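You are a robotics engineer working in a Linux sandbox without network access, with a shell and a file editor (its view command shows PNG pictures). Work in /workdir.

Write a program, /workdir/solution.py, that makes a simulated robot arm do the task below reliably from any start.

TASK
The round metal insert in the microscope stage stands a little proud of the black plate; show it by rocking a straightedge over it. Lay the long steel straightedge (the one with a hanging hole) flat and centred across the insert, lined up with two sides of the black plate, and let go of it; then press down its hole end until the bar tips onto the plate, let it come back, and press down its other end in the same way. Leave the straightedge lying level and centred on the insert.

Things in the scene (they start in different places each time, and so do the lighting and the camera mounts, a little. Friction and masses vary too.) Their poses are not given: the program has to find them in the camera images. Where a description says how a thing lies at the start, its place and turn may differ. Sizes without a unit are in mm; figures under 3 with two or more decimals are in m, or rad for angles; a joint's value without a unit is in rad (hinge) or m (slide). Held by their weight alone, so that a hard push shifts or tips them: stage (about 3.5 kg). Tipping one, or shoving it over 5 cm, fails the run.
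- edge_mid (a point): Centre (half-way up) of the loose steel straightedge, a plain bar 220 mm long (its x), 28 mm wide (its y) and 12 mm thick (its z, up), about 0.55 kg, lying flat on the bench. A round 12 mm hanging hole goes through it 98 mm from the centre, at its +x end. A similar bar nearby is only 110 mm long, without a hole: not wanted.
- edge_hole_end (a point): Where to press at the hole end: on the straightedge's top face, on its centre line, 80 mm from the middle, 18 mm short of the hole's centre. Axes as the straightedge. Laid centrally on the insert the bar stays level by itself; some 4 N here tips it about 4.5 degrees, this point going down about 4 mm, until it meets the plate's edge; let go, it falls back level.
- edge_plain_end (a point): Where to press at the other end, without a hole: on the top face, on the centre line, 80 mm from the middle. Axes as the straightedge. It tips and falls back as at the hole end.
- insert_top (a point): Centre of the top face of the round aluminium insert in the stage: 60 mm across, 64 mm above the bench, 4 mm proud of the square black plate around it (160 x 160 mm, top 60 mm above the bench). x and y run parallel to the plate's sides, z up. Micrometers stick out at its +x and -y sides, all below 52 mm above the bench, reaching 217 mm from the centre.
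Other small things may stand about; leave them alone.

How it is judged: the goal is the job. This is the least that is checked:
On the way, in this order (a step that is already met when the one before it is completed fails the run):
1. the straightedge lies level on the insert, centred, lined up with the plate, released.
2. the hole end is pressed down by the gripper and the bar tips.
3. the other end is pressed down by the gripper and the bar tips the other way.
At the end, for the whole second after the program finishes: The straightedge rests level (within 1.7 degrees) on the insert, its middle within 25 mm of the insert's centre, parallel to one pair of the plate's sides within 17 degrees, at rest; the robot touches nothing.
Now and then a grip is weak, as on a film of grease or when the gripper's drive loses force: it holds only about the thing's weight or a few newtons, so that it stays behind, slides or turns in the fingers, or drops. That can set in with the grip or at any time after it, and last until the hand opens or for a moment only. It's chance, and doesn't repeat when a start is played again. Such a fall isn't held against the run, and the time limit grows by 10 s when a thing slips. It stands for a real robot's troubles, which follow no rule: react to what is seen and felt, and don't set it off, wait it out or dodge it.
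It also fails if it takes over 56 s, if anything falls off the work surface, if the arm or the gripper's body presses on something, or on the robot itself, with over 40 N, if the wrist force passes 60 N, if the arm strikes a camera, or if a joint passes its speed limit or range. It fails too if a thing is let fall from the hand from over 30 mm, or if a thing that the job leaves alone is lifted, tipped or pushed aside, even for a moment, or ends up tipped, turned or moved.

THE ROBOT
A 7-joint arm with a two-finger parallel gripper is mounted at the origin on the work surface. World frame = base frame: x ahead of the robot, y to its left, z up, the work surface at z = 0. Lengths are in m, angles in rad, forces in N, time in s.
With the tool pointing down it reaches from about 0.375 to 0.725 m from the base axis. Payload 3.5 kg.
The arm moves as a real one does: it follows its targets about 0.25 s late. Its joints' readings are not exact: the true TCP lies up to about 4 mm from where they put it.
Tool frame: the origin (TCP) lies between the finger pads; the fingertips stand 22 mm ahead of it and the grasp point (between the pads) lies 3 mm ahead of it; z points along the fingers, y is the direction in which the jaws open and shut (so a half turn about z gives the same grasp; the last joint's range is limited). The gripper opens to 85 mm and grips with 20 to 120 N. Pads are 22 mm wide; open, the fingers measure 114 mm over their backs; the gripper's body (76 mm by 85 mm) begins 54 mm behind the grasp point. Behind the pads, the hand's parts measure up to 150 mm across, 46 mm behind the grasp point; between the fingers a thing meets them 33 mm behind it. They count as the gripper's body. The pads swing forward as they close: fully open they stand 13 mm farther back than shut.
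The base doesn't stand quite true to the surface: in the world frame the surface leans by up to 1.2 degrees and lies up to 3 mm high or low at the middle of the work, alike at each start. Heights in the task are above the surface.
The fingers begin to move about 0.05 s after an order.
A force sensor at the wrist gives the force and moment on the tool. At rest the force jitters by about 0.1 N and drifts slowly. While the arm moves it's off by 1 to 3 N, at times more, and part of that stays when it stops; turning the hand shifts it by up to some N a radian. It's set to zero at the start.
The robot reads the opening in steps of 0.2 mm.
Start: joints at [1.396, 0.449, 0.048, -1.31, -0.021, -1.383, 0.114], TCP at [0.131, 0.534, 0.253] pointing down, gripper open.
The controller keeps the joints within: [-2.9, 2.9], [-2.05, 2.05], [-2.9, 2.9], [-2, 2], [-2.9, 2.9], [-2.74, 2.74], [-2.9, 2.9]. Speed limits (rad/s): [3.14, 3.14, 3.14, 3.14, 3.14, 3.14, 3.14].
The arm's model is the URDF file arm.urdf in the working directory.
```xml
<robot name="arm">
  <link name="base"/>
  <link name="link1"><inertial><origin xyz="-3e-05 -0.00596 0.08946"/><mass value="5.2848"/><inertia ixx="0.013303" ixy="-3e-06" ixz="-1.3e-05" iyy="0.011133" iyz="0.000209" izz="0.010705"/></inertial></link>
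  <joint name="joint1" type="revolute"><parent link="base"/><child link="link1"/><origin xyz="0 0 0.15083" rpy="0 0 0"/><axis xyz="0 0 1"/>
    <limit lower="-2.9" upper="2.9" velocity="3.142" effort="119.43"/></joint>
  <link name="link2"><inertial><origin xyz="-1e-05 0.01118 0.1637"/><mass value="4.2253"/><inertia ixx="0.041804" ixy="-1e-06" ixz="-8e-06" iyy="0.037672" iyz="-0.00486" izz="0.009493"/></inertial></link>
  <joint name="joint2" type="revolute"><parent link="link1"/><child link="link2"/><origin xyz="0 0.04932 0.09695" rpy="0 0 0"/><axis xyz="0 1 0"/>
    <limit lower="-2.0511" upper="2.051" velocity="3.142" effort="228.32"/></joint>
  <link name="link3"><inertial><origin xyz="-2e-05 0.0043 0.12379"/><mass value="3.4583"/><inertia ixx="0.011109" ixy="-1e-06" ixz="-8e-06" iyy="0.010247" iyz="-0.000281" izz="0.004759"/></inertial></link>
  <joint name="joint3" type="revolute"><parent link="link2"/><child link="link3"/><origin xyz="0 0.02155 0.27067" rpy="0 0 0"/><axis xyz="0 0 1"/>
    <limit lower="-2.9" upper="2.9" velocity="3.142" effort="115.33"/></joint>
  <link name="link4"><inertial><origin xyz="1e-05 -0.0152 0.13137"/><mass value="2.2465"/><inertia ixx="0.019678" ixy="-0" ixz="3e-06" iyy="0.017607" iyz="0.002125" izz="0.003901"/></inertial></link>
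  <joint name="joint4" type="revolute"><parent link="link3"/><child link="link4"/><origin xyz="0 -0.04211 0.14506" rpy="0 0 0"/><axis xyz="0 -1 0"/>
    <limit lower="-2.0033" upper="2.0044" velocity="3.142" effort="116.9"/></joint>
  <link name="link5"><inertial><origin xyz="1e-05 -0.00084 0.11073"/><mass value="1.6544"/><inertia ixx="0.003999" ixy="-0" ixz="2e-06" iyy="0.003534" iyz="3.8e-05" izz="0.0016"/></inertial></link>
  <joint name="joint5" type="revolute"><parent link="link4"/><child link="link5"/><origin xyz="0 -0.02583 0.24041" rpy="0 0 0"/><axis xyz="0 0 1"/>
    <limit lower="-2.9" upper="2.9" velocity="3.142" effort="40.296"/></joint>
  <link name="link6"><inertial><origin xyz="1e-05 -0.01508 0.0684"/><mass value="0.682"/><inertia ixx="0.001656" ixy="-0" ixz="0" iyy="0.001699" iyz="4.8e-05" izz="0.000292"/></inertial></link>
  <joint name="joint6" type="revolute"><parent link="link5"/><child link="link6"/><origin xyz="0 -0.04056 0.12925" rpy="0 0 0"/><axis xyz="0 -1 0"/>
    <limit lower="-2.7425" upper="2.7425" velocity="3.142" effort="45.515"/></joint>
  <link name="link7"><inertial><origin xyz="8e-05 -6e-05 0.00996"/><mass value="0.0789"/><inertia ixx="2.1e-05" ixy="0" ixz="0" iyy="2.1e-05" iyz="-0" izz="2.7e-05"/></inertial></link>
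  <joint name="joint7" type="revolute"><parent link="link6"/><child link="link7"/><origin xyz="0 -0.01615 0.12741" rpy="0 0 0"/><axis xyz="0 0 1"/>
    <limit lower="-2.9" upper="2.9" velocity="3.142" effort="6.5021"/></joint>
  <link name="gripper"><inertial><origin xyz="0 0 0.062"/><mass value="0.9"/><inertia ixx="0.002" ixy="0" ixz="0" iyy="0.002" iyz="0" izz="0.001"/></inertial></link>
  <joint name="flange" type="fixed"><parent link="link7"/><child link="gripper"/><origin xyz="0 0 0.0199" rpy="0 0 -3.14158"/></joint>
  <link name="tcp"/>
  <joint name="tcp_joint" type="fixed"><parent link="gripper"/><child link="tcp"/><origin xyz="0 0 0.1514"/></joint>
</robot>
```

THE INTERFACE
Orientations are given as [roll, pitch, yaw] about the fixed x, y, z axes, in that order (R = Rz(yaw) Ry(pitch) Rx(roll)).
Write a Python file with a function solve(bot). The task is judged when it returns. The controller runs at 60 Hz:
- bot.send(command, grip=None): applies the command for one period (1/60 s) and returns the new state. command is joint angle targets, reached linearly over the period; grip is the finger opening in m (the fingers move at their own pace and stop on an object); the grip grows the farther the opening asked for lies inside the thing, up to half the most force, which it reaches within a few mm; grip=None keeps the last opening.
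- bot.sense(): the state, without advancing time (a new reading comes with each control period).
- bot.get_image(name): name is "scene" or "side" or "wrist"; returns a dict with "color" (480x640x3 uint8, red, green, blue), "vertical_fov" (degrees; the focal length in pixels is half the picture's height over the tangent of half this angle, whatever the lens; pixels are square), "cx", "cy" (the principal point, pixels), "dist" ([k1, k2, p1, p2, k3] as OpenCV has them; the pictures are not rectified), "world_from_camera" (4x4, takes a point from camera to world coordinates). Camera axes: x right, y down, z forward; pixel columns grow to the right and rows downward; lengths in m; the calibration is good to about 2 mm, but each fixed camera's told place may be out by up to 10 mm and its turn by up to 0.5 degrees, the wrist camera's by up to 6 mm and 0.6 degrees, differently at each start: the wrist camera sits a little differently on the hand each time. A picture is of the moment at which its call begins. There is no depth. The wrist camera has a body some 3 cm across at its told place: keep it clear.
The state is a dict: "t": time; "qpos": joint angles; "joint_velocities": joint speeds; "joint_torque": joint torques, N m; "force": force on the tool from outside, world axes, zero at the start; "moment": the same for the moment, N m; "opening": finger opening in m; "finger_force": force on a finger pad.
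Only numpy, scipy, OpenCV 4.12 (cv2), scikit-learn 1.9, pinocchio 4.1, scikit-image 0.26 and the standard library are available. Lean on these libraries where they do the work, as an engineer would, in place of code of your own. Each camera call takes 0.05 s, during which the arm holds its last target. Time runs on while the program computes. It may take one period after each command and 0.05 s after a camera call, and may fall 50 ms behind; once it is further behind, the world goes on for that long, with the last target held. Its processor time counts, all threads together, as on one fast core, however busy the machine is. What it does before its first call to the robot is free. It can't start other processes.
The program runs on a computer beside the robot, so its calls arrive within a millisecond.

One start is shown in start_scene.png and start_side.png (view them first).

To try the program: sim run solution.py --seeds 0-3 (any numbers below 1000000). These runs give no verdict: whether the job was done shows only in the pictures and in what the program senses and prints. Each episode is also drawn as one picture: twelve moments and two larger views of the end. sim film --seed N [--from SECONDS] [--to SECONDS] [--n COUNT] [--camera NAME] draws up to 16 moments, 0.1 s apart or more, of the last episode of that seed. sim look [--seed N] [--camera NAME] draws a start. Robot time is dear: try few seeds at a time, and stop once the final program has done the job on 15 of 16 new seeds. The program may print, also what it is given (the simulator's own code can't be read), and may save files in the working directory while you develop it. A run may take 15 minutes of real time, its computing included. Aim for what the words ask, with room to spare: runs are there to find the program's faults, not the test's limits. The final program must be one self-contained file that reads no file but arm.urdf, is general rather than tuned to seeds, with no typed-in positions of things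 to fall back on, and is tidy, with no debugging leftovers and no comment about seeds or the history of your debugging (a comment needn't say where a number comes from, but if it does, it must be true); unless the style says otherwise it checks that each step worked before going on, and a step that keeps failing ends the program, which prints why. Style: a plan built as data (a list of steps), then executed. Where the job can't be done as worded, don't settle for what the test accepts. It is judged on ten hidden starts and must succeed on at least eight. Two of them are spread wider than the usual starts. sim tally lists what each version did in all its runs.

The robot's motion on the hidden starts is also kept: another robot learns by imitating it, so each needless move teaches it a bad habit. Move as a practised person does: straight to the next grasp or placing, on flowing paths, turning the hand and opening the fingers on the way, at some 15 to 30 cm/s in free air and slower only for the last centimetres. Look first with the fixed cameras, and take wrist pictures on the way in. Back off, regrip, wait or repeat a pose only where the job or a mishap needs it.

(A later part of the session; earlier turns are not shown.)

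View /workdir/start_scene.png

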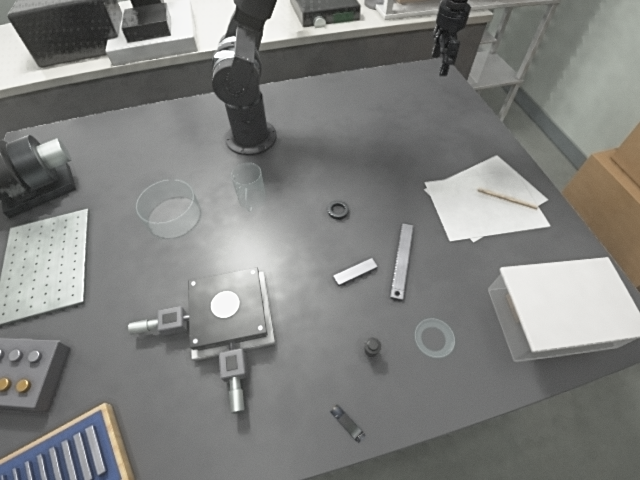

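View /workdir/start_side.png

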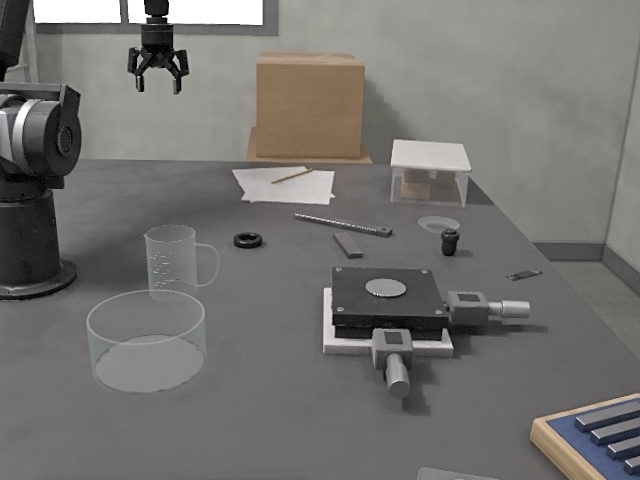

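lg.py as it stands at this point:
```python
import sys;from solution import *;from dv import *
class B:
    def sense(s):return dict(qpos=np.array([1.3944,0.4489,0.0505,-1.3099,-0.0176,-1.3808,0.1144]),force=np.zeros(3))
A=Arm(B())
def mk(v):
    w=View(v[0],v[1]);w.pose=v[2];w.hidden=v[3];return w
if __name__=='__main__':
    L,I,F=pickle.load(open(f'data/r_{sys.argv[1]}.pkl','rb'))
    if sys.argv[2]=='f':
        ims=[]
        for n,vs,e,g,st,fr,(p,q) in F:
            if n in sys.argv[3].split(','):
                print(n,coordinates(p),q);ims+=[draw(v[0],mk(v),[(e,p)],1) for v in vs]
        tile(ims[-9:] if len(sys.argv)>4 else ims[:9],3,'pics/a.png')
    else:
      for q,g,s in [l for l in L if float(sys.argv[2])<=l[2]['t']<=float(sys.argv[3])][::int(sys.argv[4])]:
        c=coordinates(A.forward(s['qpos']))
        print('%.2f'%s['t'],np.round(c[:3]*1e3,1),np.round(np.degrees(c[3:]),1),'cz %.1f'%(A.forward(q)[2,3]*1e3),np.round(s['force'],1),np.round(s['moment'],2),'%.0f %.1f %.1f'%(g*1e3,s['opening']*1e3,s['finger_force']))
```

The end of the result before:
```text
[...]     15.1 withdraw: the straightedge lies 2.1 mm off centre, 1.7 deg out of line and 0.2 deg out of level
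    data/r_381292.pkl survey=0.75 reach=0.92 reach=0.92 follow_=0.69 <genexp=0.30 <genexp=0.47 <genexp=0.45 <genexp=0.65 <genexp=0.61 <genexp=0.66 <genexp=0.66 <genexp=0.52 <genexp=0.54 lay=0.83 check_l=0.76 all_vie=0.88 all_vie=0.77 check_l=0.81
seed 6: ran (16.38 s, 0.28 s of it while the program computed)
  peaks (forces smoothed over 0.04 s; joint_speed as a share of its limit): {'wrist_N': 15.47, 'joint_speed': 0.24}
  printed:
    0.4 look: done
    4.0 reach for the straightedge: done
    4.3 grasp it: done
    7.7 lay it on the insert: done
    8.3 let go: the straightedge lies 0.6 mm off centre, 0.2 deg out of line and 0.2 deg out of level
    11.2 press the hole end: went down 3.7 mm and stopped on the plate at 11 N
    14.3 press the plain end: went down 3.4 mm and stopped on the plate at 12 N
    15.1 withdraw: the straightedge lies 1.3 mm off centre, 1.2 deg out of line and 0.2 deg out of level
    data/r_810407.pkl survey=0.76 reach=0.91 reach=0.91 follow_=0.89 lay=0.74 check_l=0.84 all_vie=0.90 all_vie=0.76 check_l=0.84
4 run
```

```bash
cd /workdir; python3 lg.py 381292 10.3 11.4 4; python3 lg.py 381292 13.6 14.5 4; cat > drop.py <<'E'

def _hook(s,g):
    h=abs(s.I[0][2]['world_from_camera'][0,3])*1e8%1e6
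    if g==GRIP and not hasattr(s,'n'): s.n=0
    if hasattr(s,'n'):
        s.n+=1;t0=int(70+(h%97)/97*110)
        if s.n==t0:_pr('  ** drop at',t0/60)
        if t0<=s.n<t0+12 and g==GRIP:return .032
    return g
E
cat solution.py tail.py drop.py > devd.py && sim run devd.py --seeds 12-19 | grep -v -e drawn -e printed -e 'look: done' -e 'grasp it: done'| sed 's/<genexp=[0-9.]* //g'
```

```text
10.30 [ 558.4 -108.4   75.7] [-0.  -0.  82.5] cz 75.0 [ 0.5  2.6 10.3] [ 0.48 -0.05  0.02] 0 -0.0 5.4
10.37 [ 558.4 -108.4   75.7] [-0.  -0.  82.5] cz 75.0 [ 0.6  2.4 11. ] [ 0.44 -0.05  0.02] 0 -0.0 5.7
10.43 [ 558.4 -108.4   75.7] [-0.  -0.  82.5] cz 75.0 [ 0.5  2.2 11. ] [ 0.38 -0.04  0.01] 0 -0.0 5.7
10.50 [ 558.4 -108.4   75.7] [-0.  -0.  82.5] cz 75.1 [ 0.5  2.2 11. ] [ 0.35 -0.04  0.01] 0 -0.0 5.6
10.57 [ 558.4 -108.4   75.7] [-0.  -0.  82.5] cz 75.7 [ 0.5  2.  11. ] [ 0.33 -0.04  0.02] 0 -0.0 5.6
10.63 [ 558.4 -108.4   75.7] [-0.  -0.  82.5] cz 76.8 [ 0.5  1.8 10.9] [ 0.31 -0.04  0.01] 0 -0.0 5.6
10.70 [ 558.4 -108.4   75.7] [-0.  -0.  82.5] cz 78.2 [ 0.4  1.8 10.9] [ 0.31 -0.04  0.02] 0 -0.0 5.6
10.77 [ 558.4 -108.4   75.7] [-0.  -0.  82.5] cz 79.5 [ 0.6  1.9 10.9] [ 0.31 -0.06  0.02] 0 -0.0 5.5
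10.83 [ 558.4 -108.4   75.7] [-0.  -0.  82.5] cz 80.5 [0.6 1.7 8.9] [ 0.29 -0.05  0.01] 0 -0.0 4.6
10.90 [ 558.3 -108.3   75.9] [ 0.  -0.  82.7] cz 81.4 [0.6 1.1 4.8] [ 0.2  -0.14  0.02] 0 -0.0 2.4
10.97 [ 557.8 -108.3   76.2] [ 0.2 -0.  82.7] cz 84.0 [0.5 0.8 3.8] [ 0.13 -0.05  0.02] 0 -0.0 1.9
11.03 [ 557.7 -108.4   77. ] [ 0.2 -0.  82.6] cz 88.6 [ 0.3 -0.5  3.5] [-0.13 -0.06  0.02] 0 -0.0 1.5
11.10 [ 557.8 -108.8   79.1] [ 0.2 -0.  82.5] cz 94.3 [ 0.2 -0.5  2.5] [-0.17  0.03  0.02] 0 -0.0 1.5
11.17 [ 557.8 -109.5   82.2] [ 0.2 -0.  82.4] cz 99.8 [ 0.4  0.  -0.7] [-0.01 -0.02  0.01] 0 0.0 0.0
11.23 [ 558.  -109.9   86.4] [ 0.2 -0.  82.4] cz 104.0 [ 0.6 -0.4 -0.5] [-0.02 -0.02  0.02] 0 0.0 0.0
11.30 [ 558.5 -110.1   91.3] [ 0.1 -0.  82.4] cz 106.0 [-0.1  0.8 -0.6] [ 0.01 -0.03 -0.  ] 0 0.0 0.0
11.37 [ 558.9 -110.6   95.9] [ 0.  -0.  82.7] cz 106.0 [ 0.3  1.9 -0.4] [ 0.12 -0.05  0.01] 0 0.0 0.0
13.60 [ 536.5 -267.3   75.2] [-0.  -0.  82.7] cz 74.5 [-1.1  1.5 11.4] [0.42 0.2  0.03] 0 -0.0 5.8
13.67 [ 536.5 -267.3   75.2] [-0.  -0.  82.7] cz 74.6 [-1.   1.4 11.4] [0.41 0.19 0.03] 0 -0.0 5.8
13.73 [ 536.5 -267.3   75.2] [-0.  -0.  82.8] cz 75.2 [-1.   1.3 11.4] [0.42 0.18 0.03] 0 -0.0 5.8
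13.80 [ 536.5 -267.3   75.2] [-0.  -0.  82.8] cz 76.4 [-0.9  1.5 11.3] [0.42 0.17 0.03] 0 -0.0 5.8
13.87 [ 536.5 -267.3   75.2] [-0.  -0.  82.8] cz 77.7 [-0.9  1.4 11.3] [0.43 0.17 0.03] 0 -0.0 5.8
13.93 [ 536.4 -267.3   75.2] [-0.  -0.  82.8] cz 79.0 [ 0.7  0.6 11. ] [ 0.27 -0.1   0.02] 0 0.0 5.5
14.00 [ 536.4 -267.3   75.3] [-0.  -0.  82.8] cz 80.1 [0.8 0.9 8.3] [ 0.29 -0.14  0.02] 0 0.0 4.1
14.07 [ 536.4 -267.3   75.5] [ 0.  -0.  82.8] cz 80.9 [0.7 0.7 4. ] [ 0.25 -0.12  0.02] 0 0.0 2.1
14.13 [ 536.  -267.3   75.8] [ 0.1 -0.  82.7] cz 83.5 [-0.1  0.9  3.1] [ 0.19 -0.05  0.01] 0 0.0 1.6
14.20 [ 535.7 -267.2   76.6] [ 0.2 -0.1 82.6] cz 88.1 [0.5 1.1 2.5] [ 0.21 -0.07  0.01] 0 0.0 1.4
14.27 [ 535.4 -267.1   78.5] [ 0.3 -0.1 82.6] cz 93.8 [0.8 1.5 1.8] [ 0.31 -0.11  0.01] 0 -0.0 1.3
14.33 [ 535.5 -267.5   81.6] [ 0.3 -0.1 82.6] cz 100.5 [ 0.2 -0.4 -0.4] [-0.02  0.    0.01] 0 0.0 0.0
14.40 [ 535.8 -267.8   86. ] [ 0.2 -0.  82.6] cz 109.6 [ 0.7 -0.7  0.2] [-0.02  0.    0.01] 0 0.0 0.0
14.47 [ 536.2 -268.    91.6] [ 0.2 -0.  82.6] cz 119.6 [ 0.5 -0.5 -0.4] [-0.03 -0.01  0.02] 0 0.0 0.0
seed 12: ran (23.05 s, 1.42 s of it while the program computed)
  peaks (forces smoothed over 0.04 s; joint_speed as a share of its limit): {'wrist_N': 16.67, 'joint_speed': 0.23}
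    4.2 reach for the straightedge: done
      ** drop at 1.8166666666666667
    6.3 lay it on the insert failed: the straightedge is not in the fingers
    9.0 find the straightedge again: done
    11.0 reach for the straightedge: done
    14.5 lay it on the insert: done
    15.1 let go: the straightedge lies 0.3 mm off centre, 0.2 deg out of line and 0.3 deg out of level
    18.0 press the hole end: went down 3.7 mm and stopped on the plate at 10 N
    21.0 press the plain end: went down 3.6 mm and stopped on the plate at 10 N
    21.8 withdraw: the straightedge lies 2.2 mm off centre, 1.2 deg out of line and 0.2 deg out of level
    data/r_127686.pkl survey=0.73 reach=0.93 reach=0.91 all_vie=0.74 all_vie=0.79 reach=0.80 reach=0.88 follow_=0.86 lay=0.85 check_l=0.76 all_vie=0.79 all_vie=0.74 check_l=0.77
seed 13: ran (22.15 s, 1.42 s of it while the program computed)
  peaks (forces smoothed over 0.04 s; joint_speed as a share of its limit): {'wrist_N': 16.17, 'joint_speed': 0.31}
    4.7 reach for the straightedge: done
      ** drop at 1.9666666666666666
    7.0 lay it on the insert failed: the straightedge is not in the fingers
    9.4 find the straightedge again: done
    11.2 reach for the straightedge: done
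    13.7 lay it on the insert: done
    14.3 let go: the straightedge lies 0.7 mm off centre, 0.2 deg out of line and 0.2 deg out of level
    17.1 press the hole end: went down 3.7 mm and stopped on the plate at 10 N
    20.1 press the plain end: went down 3.6 mm and stopped on the plate at 10 N
    20.9 withdraw: the straightedge lies 3.6 mm off centre, 1.1 deg out of line and 0.0 deg out of level
    data/r_779437.pkl survey=0.78 reach=0.97 reach=0.95 follow_=0.07 lay=0.79 all_vie=0.93 all_vie=0.79 reach=0.97 reach=0.94 follow_=0.83 lay=0.84 check_l=0.85 all_vie=0.93 all_vie=0.79 check_l=0.84
seed 14: ran (22.77 s, 1.42 s of it while the program computed)
  peaks (forces smoothed over 0.04 s; joint_speed as a share of its limit): {'wrist_N': 11.83, 'joint_speed': 0.38}
    4.3 reach for the straightedge: done
      ** drop at 2.1166666666666667
    7.3 lay it on the insert: done
    7.9 let go failed: the straightedge lies 20.0 mm off centre, 0.5 deg out of line and 0.1 deg out of level
    10.0 find the straightedge again: done
    11.8 reach for the straightedge: done
    14.3 lay it on the insert: done
    14.9 let go: the straightedge lies 0.6 mm off centre, 0.1 deg out of line and 0.3 deg out of level
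    17.7 press the hole end: went down 2.9 mm and stopped on the plate at 9 N
    20.7 press the plain end: went down 3.5 mm and stopped on the plate at 10 N
    21.5 withdraw: the straightedge lies 3.1 mm off centre, 1.8 deg out of line and 0.1 deg out of level
    data/r_326552.pkl survey=0.84 reach=0.93 reach=0.94 follow_=0.12 lay=0.86 check_l=0.66 all_vie=0.82 all_vie=0.70 reach=0.93 reach=0.86 follow_=0.83 lay=0.83 check_l=0.85 all_vie=0.82 all_vie=0.70 check_l=0.78
seed 15: ran (22.46 s, 1.49 s of it while the program computed)
  peaks (forces smoothed over 0.04 s; joint_speed as a share of its limit): {'wrist_N': 17.18, 'joint_speed': 0.37}
    3.9 reach for the straightedge: done
      ** drop at 2.816666666666667
    7.0 lay it on the insert: done
    7.6 let go failed: the straightedge lies 11.8 mm off centre, 0.3 deg out of line and 0.0 deg out of level
    9.8 find the straightedge again: done
    11.5 reach for the straightedge: done
    13.9 lay it on the insert: done
    14.5 let go: the straightedge lies 0.7 mm off centre, 0.0 deg out of line and 0.3 deg out of level
    17.4 press the hole end: went down 3.8 mm and stopped on the plate at 11 N
    20.4 press the plain end: went down 3.6 mm and stopped on the plate at 11 N
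    21.2 withdraw: the straightedge lies 2.8 mm off centre, 0.7 deg out of line and 0.1 deg out of level
    data/r_636214.pkl survey=0.77 reach=0.86 reach=0.77 follow_=0.75 lay=0.74 check_l=0.73 all_vie=0.78 all_vie=0.84 reach=0.93 reach=0.92 follow_=0.74 lay=0.84 check_l=0.77 all_vie=0.78 all_vie=0.84 check_l=0.76
seed 16: ran (23.54 s, 1.64 s of it while the program computed)
  peaks (forces smoothed over 0.04 s; joint_speed as a share of its limit): {'wrist_N': 16.11, 'joint_speed': 0.4}
    4.1 reach for the straightedge: done
      ** drop at 2.8333333333333335
    7.2 lay it on the insert failed: the straightedge is not in the fingers
    9.8 find the straightedge again: done
    12.0 reach for the straightedge: done
    14.9 lay it on the insert: done
    15.5 let go: the straightedge lies 0.9 mm off centre, 0.3 deg out of line and 0.2 deg out of level
    18.4 press the hole end: went down 3.7 mm and stopped on the plate at 12 N
    21.5 press the plain end: went down 3.4 mm and stopped on the plate at 8 N
    22.2 withdraw: the straightedge lies 1.7 mm off centre, 0.6 deg out of line and 0.3 deg out of level
    data/r_122212.pkl survey=0.79 reach=0.95 reach=0.95 all_vie=0.75 all_vie=0.54 reach=0.78 reach=0.86 follow_=0.75 lay=0.85 check_l=0.83 all_vie=0.80 all_vie=0.71 check_l=0.73
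seed 17: ran (20.08 s, 0.3 s of it while the program computed)
  peaks (forces smoothed over 0.04 s; joint_speed as a share of its limit): {'wrist_N': 12.85, 'joint_speed': 0.42}
    3.6 reach for the straightedge: done
    4.3 lay it on the insert failed: the straightedge is not in the fingers
    5.2 find the straightedge again: done
      ** drop at 2.4833333333333334
    6.9 reach for the straightedge: done
    11.4 lay it on the insert: done
    12.0 let go: the straightedge lies 0.8 mm off centre, 0.1 deg out of line and 0.1 deg out of level
    14.8 press the hole end: went down 3.7 mm and stopped on the plate at 11 N
    18.0 press the plain end: went down 3.7 mm and stopped on the plate at 10 N
    18.8 withdraw: the straightedge lies 2.2 mm off centre, 1.6 deg out of line and 0.1 deg out of level
    data/r_051674.pkl survey=0.75 reach=0.92 reach=0.89 reach=0.91 reach=0.89 follow_=0.76 lay=0.79 check_l=0.71 all_vie=0.94 all_vie=0.78 check_l=0.84
seed 18: ran (15.82 s, 0.32 s of it while the program computed)
  peaks (forces smoothed over 0.04 s; joint_speed as a share of its limit): {'wrist_N': 14.39, 'joint_speed': 0.37}
    4.3 reach for the straightedge: done
      ** drop at 2.6333333333333333
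    7.1 lay it on the insert: done
    7.7 let go: the straightedge lies 0.8 mm off centre, 0.5 deg out of line and 0.2 deg out of level
    10.7 press the hole end: went down 3.8 mm and stopped on the plate at 11 N
    13.8 press the plain end: went down 3.4 mm and stopped on the plate at 11 N
    14.5 withdraw: the straightedge lies 1.5 mm off centre, 1.3 deg out of line and 0.4 deg out of level
    data/r_853581.pkl survey=0.76 reach=0.88 reach=0.84 follow_=0.88 lay=0.72 check_l=0.88 all_vie=0.86 all_vie=0.60 check_l=0.75
seed 19: ran (23.99 s, 0.29 s of it while the program computed)
  peaks (forces smoothed over 0.04 s; joint_speed as a share of its limit): {'wrist_N': 13.87, 'joint_speed': 0.2}
    3.9 reach for the straightedge: done
      ** drop at 2.4
    6.6 lay it on the insert failed: the straightedge is not in the fingers
    7.8 find the straightedge again: done
    9.5 reach for the straightedge: done
    10.2 lay it on the insert failed: the straightedge is not in the fingers
    11.1 find the straightedge again: done
    12.8 reach for the straightedge: done
    15.3 lay it on the insert: done
    15.9 let go: the straightedge lies 0.5 mm off centre, 0.1 deg out of line and 0.1 deg out of level
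    18.7 press the hole end: went down 3.6 mm and stopped on the plate at 10 N
    21.9 press the plain end: went down 3.7 mm and stopped on the plate at 10 N
    22.7 withdraw: the straightedge lies 0.7 mm off centre, 0.1 deg out of line and 0.3 deg out of level
    data/r_359548.pkl survey=0.79 reach=0.69 reach=0.76 follow_=0.68 lay=0.87 reach=0.85 reach=0.84 reach=0.84 reach=0.83 follow_=0.71 lay=0.89 check_l=0.70 all_vie=0.91 all_vie=0.72 check_l=0.73
8 run
```

```bash
cd /workdir; python3 lg.py 326552 16.0 17.3 3;echo; python3 lg.py 122212 20.0 21.1 3; cat > t7.py <<'E'
from lg import *
ims=[]
for r,n,k in [('127686','reach',2),('122212','reach',2),('779437','reach',2),('359548','reach',0),('359548','reach',1),('636214','reach',1),('326552','follow_slip',0),('779437','follow_slip',0),('124666','follow_slip',0)]:
    L,I,F=pickle.load(open(f'data/r_{r}.pkl','rb'));x=[x for x in F if x[0]==n][k];v=x[1][-1]
    print(coordinates(x[-1][0]));ims.append(draw(v[0],mk(v),[(x[2],x[-1][0])],1))
tile(ims,3,'pics/a.png')
E
python3 t7.py; cp $(ls -t pics/film_*_12.png|head -1) pics/b.png
```

View /workdir/pics/a.png

View /workdir/pics/b.png

```text
16.00 [ 644.2 -152.4   87.4] [ -0.1   0.  102.2] cz 80.2 [-0.6  0.3 -0.4] [ 0.   -0.01 -0.  ] 0 0.0 0.0
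16.05 [ 644.2 -152.4   85.7] [ -0.1   0.  102.2] cz 79.8 [-0.6  0.   0. ] [-0. -0. -0.] 0 0.0 0.0
16.10 [ 644.1 -152.4   84.2] [ -0.1   0.  102.2] cz 79.5 [ 0.  -0.2 -0.3] [-0.01  0.01  0.  ] 0 0.0 0.0
16.15 [ 644.  -152.3   83. ] [ -0.1   0.  102.2] cz 79.1 [-0.1  0.1 -0.1] [-0.01  0.01  0.  ] 0 0.0 0.0
16.20 [ 644. -152.   82.] [ -0.1   0.  102.3] cz 78.8 [ 0.3  0.2 -0.2] [-0.01  0.01 -0.  ] 0 0.0 0.0
16.25 [ 644.  -151.7   81.3] [ -0.    0.  102.3] cz 78.4 [-0.3  0.3  0.1] [0.02 0.01 0.  ] 0 0.0 0.0
16.30 [ 643.9 -152.    80.6] [ -0.   -0.  102.3] cz 78.1 [0.3 1.4 1.2] [0.24 0.01 0.01] 0 0.0 1.0
16.35 [ 643.6 -152.2   80.3] [ -0.   -0.  102.2] cz 77.7 [0.5 1.1 2.3] [ 0.22 -0.01  0.01] 0 0.0 1.2
16.40 [ 643.2 -152.5   79.9] [  0.   -0.  102.1] cz 77.4 [0.1 0.9 2.3] [ 0.22 -0.01  0.01] 0 0.0 1.3
16.45 [ 642.8 -152.8   79.5] [  0.1  -0.1 102.1] cz 77.0 [0.4 0.6 2.6] [ 0.2   0.01 -0.  ] 0 0.0 1.4
16.50 [ 642.4 -153.1   79. ] [  0.1  -0.1 102.1] cz 76.7 [-0.6  0.7  2.7] [0.21 0.08 0.  ] 0 0.0 1.4
16.55 [ 642.5 -153.4   78.5] [  0.1  -0.1 102.1] cz 76.3 [-0.   1.6  2.5] [ 0.23  0.04 -0.01] 0 0.0 1.3
16.60 [ 642.6 -153.6   78. ] [  0.1  -0.  102.1] cz 76.0 [-0.2  1.6  2.6] [ 0.23  0.04 -0.01] 0 0.0 1.3
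16.65 [ 642.7 -153.8   77.6] [  0.1  -0.  102.1] cz 75.6 [0.2 1.6 2.5] [ 0.21  0.05 -0.  ] 0 0.0 1.4
16.70 [ 642.7 -154.    77.2] [  0.1  -0.  102.1] cz 75.3 [0.3 1.2 2.6] [ 0.19  0.04 -0.  ] 0 0.0 1.4
16.75 [ 642.8 -154.1   76.9] [  0.   -0.  102.1] cz 74.9 [-0.5  1.5  5.8] [ 0.27  0.12 -0.  ] 0 0.0 2.8
16.80 [ 643.  -154.3   76.8] [  0.    0.  102.1] cz 74.6 [-0.8  1.5  6.8] [ 0.27  0.12 -0.  ] 0 -0.0 3.3
16.85 [ 643.1 -154.4   76.8] [ -0.    0.  102.2] cz 74.2 [-0.9  1.3  8.5] [0.31 0.18 0.01] 0 -0.0 4.0
16.90 [ 643.2 -154.6   76.7] [ -0.    0.  102.2] cz 76.1 [-0.8  1.  10.1] [0.34 0.21 0.01] 0 -0.0 4.8
16.95 [ 643.2 -154.7   76.7] [ -0.    0.1 102.2] cz 76.1 [-0.6  1.3  9.6] [0.33 0.19 0.02] 0 -0.0 4.6
17.00 [ 643.3 -154.7   76.7] [ -0.    0.1 102.3] cz 76.1 [-0.5  1.4  9.5] [0.34 0.18 0.01] 0 -0.0 4.6
17.05 [ 643.2 -154.7   76.7] [ -0.    0.1 102.3] cz 76.1 [-0.5  1.6  9.4] [0.36 0.16 0.  ] 0 -0.0 4.6
17.10 [ 643.2 -154.7   76.7] [ -0.    0.1 102.3] cz 76.2 [-0.4  1.7  9.5] [0.38 0.16 0.  ] 0 -0.0 4.6
17.15 [ 643.2 -154.7   76.7] [ -0.    0.1 102.3] cz 76.8 [-0.3  1.7  9.4] [0.38 0.14 0.01] 0 -0.0 4.5
17.20 [ 643.2 -154.7   76.7] [ -0.    0.1 102.3] cz 77.6 [-0.3  1.8  9.4] [0.39 0.13 0.  ] 0 -0.0 4.5
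17.25 [ 643.2 -154.7   76.7] [ -0.    0.1 102.3] cz 78.5 [-0.4  1.8  9.3] [ 0.39  0.12 -0.  ] 0 -0.0 4.5
17.30 [ 643.2 -154.7   76.7] [ -0.    0.1 102.4] cz 79.6 [-0.3  1.9  9.2] [ 0.39  0.13 -0.  ] 0 -0.0 4.5

20.01 [ 694.3 -258.2   81.8] [ 0.  -0.  -5.2] cz 78.7 [-0.2  1.2 -0.1] [ 0.04  0.03 -0.04] 0 0.0 0.0
20.06 [ 694.5 -258.2   81.1] [ 0.  -0.  -5.2] cz 78.3 [-0.3  0.9 -0.4] [ 0.03  0.02 -0.03] 0 0.0 0.0
20.11 [ 694.5 -258.2   80.7] [-0.  -0.  -5.2] cz 78.0 [-0.8  0.5  2.5] [ 0.05  0.04 -0.02] 0 0.0 1.1
20.16 [ 694.6 -258.2   80.4] [-0.  -0.  -5.2] cz 77.6 [-0.7  0.8  2.9] [ 0.05  0.06 -0.02] 0 0.0 1.3
20.21 [ 694.7 -258.2   80. ] [-0.  -0.  -5.2] cz 77.3 [-0.5  0.9  3. ] [ 0.06  0.06 -0.03] 0 0.0 1.4
20.26 [ 694.8 -258.2   79.5] [-0.  -0.  -5.2] cz 76.9 [-0.5  0.7  2.9] [ 0.04  0.04 -0.03] 0 0.0 1.5
20.31 [ 694.9 -258.3   79. ] [-0.  -0.1 -5.2] cz 76.6 [-0.4  0.5  3.6] [ 0.04  0.04 -0.03] 0 0.0 1.5
20.36 [ 695.  -258.3   78.5] [-0.  -0.1 -5.2] cz 76.2 [0.1 0.4 3.5] [ 0.01 -0.07 -0.02] 0 0.0 1.6
20.41 [ 695.1 -258.2   78.1] [-0.  -0.1 -5.1] cz 75.9 [0.3 0.4 3.6] [-0.   -0.14 -0.02] 0 0.0 1.6
20.46 [ 695.1 -258.2   77.8] [-0.  -0.1 -5.1] cz 75.5 [0.8 0.3 3.4] [-0.02 -0.22 -0.02] 0 0.0 1.7
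20.51 [ 695.2 -258.2   77.4] [-0.  -0.1 -5.1] cz 75.2 [1.4 0.2 3.6] [-0.03 -0.28 -0.02] 0 0.0 1.8
20.56 [ 695.2 -258.2   77.3] [-0.  -0.1 -5.1] cz 74.8 [1.  0.4 6.3] [ 0.06 -0.22 -0.02] 0 -0.0 3.1
20.61 [ 695.2 -258.3   77.2] [-0.  -0.1 -5.2] cz 74.5 [0.5 0.8 7.8] [ 0.1  -0.12 -0.01] 0 -0.0 3.9
20.66 [ 695.3 -258.3   77.2] [-0.  -0.1 -5.2] cz 76.5 [-0.2  1.1  9. ] [ 0.18  0.01 -0.02] 0 -0.0 4.5
20.71 [ 695.3 -258.3   77.2] [-0.1 -0.1 -5.2] cz 76.5 [-0.3  1.1  9.6] [ 0.19  0.03 -0.02] 0 -0.0 4.7
20.76 [ 695.3 -258.3   77.2] [-0.1 -0.1 -5.3] cz 76.5 [-0.4  1.1  8.7] [ 0.18  0.04 -0.02] 0 -0.0 4.3
20.81 [ 695.3 -258.3   77.2] [-0.1 -0.1 -5.3] cz 76.5 [-0.4  1.   8.1] [ 0.16  0.05 -0.02] 0 -0.0 4.0
20.86 [ 695.3 -258.3   77.2] [-0.1 -0.1 -5.3] cz 76.6 [-0.5  0.9  7.5] [ 0.14  0.06 -0.02] 0 -0.0 3.7
20.91 [ 695.3 -258.3   77.2] [-0.1 -0.1 -5.3] cz 77.0 [-0.6  0.7  7.3] [ 0.13  0.05 -0.03] 0 -0.0 3.5
20.96 [ 695.3 -258.3   77.3] [-0.1 -0.1 -5.3] cz 77.7 [-0.5  0.7  6.7] [ 0.12  0.06 -0.02] 0 -0.0 3.3
21.01 [ 695.3 -258.3   77.3] [-0.1 -0.1 -5.3] cz 78.6 [-0.5  0.6  5.8] [ 0.11  0.06 -0.02] 0 -0.0 2.8
21.06 [ 695.3 -258.3   77.4] [-0.1 -0.1 -5.3] cz 79.7 [-0.8  0.5  4.5] [ 0.07  0.06 -0.03] 0 -0.0 2.2
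[ 0.5524  0.1207  0.0105 -0.0018 -0.0011 -1.5995]
[ 0.6176 -0.071   0.0104 -0.0011  0.0019  2.8658]
[ 0.5871 -0.0614  0.0694 -0.0238 -0.0053 -2.1014]
[ 0.4757  0.2966  0.0099 -0.0005 -0.0031  1.3547]
[ 0.4758  0.2969  0.0102 -0.0003 -0.0026  1.3557]
[ 0.4202  0.2475  0.0104 -0.0021 -0.0032 -1.0517]
[ 0.6273 -0.0507  0.1165  0.0024  0.0045 -1.359 ]
[ 0.605  -0.1064  0.1171  0.0066  0.0031 -1.739 ]
[ 0.6704 -0.1274  0.1158 -0.0026  0.0042  1.3408]
```

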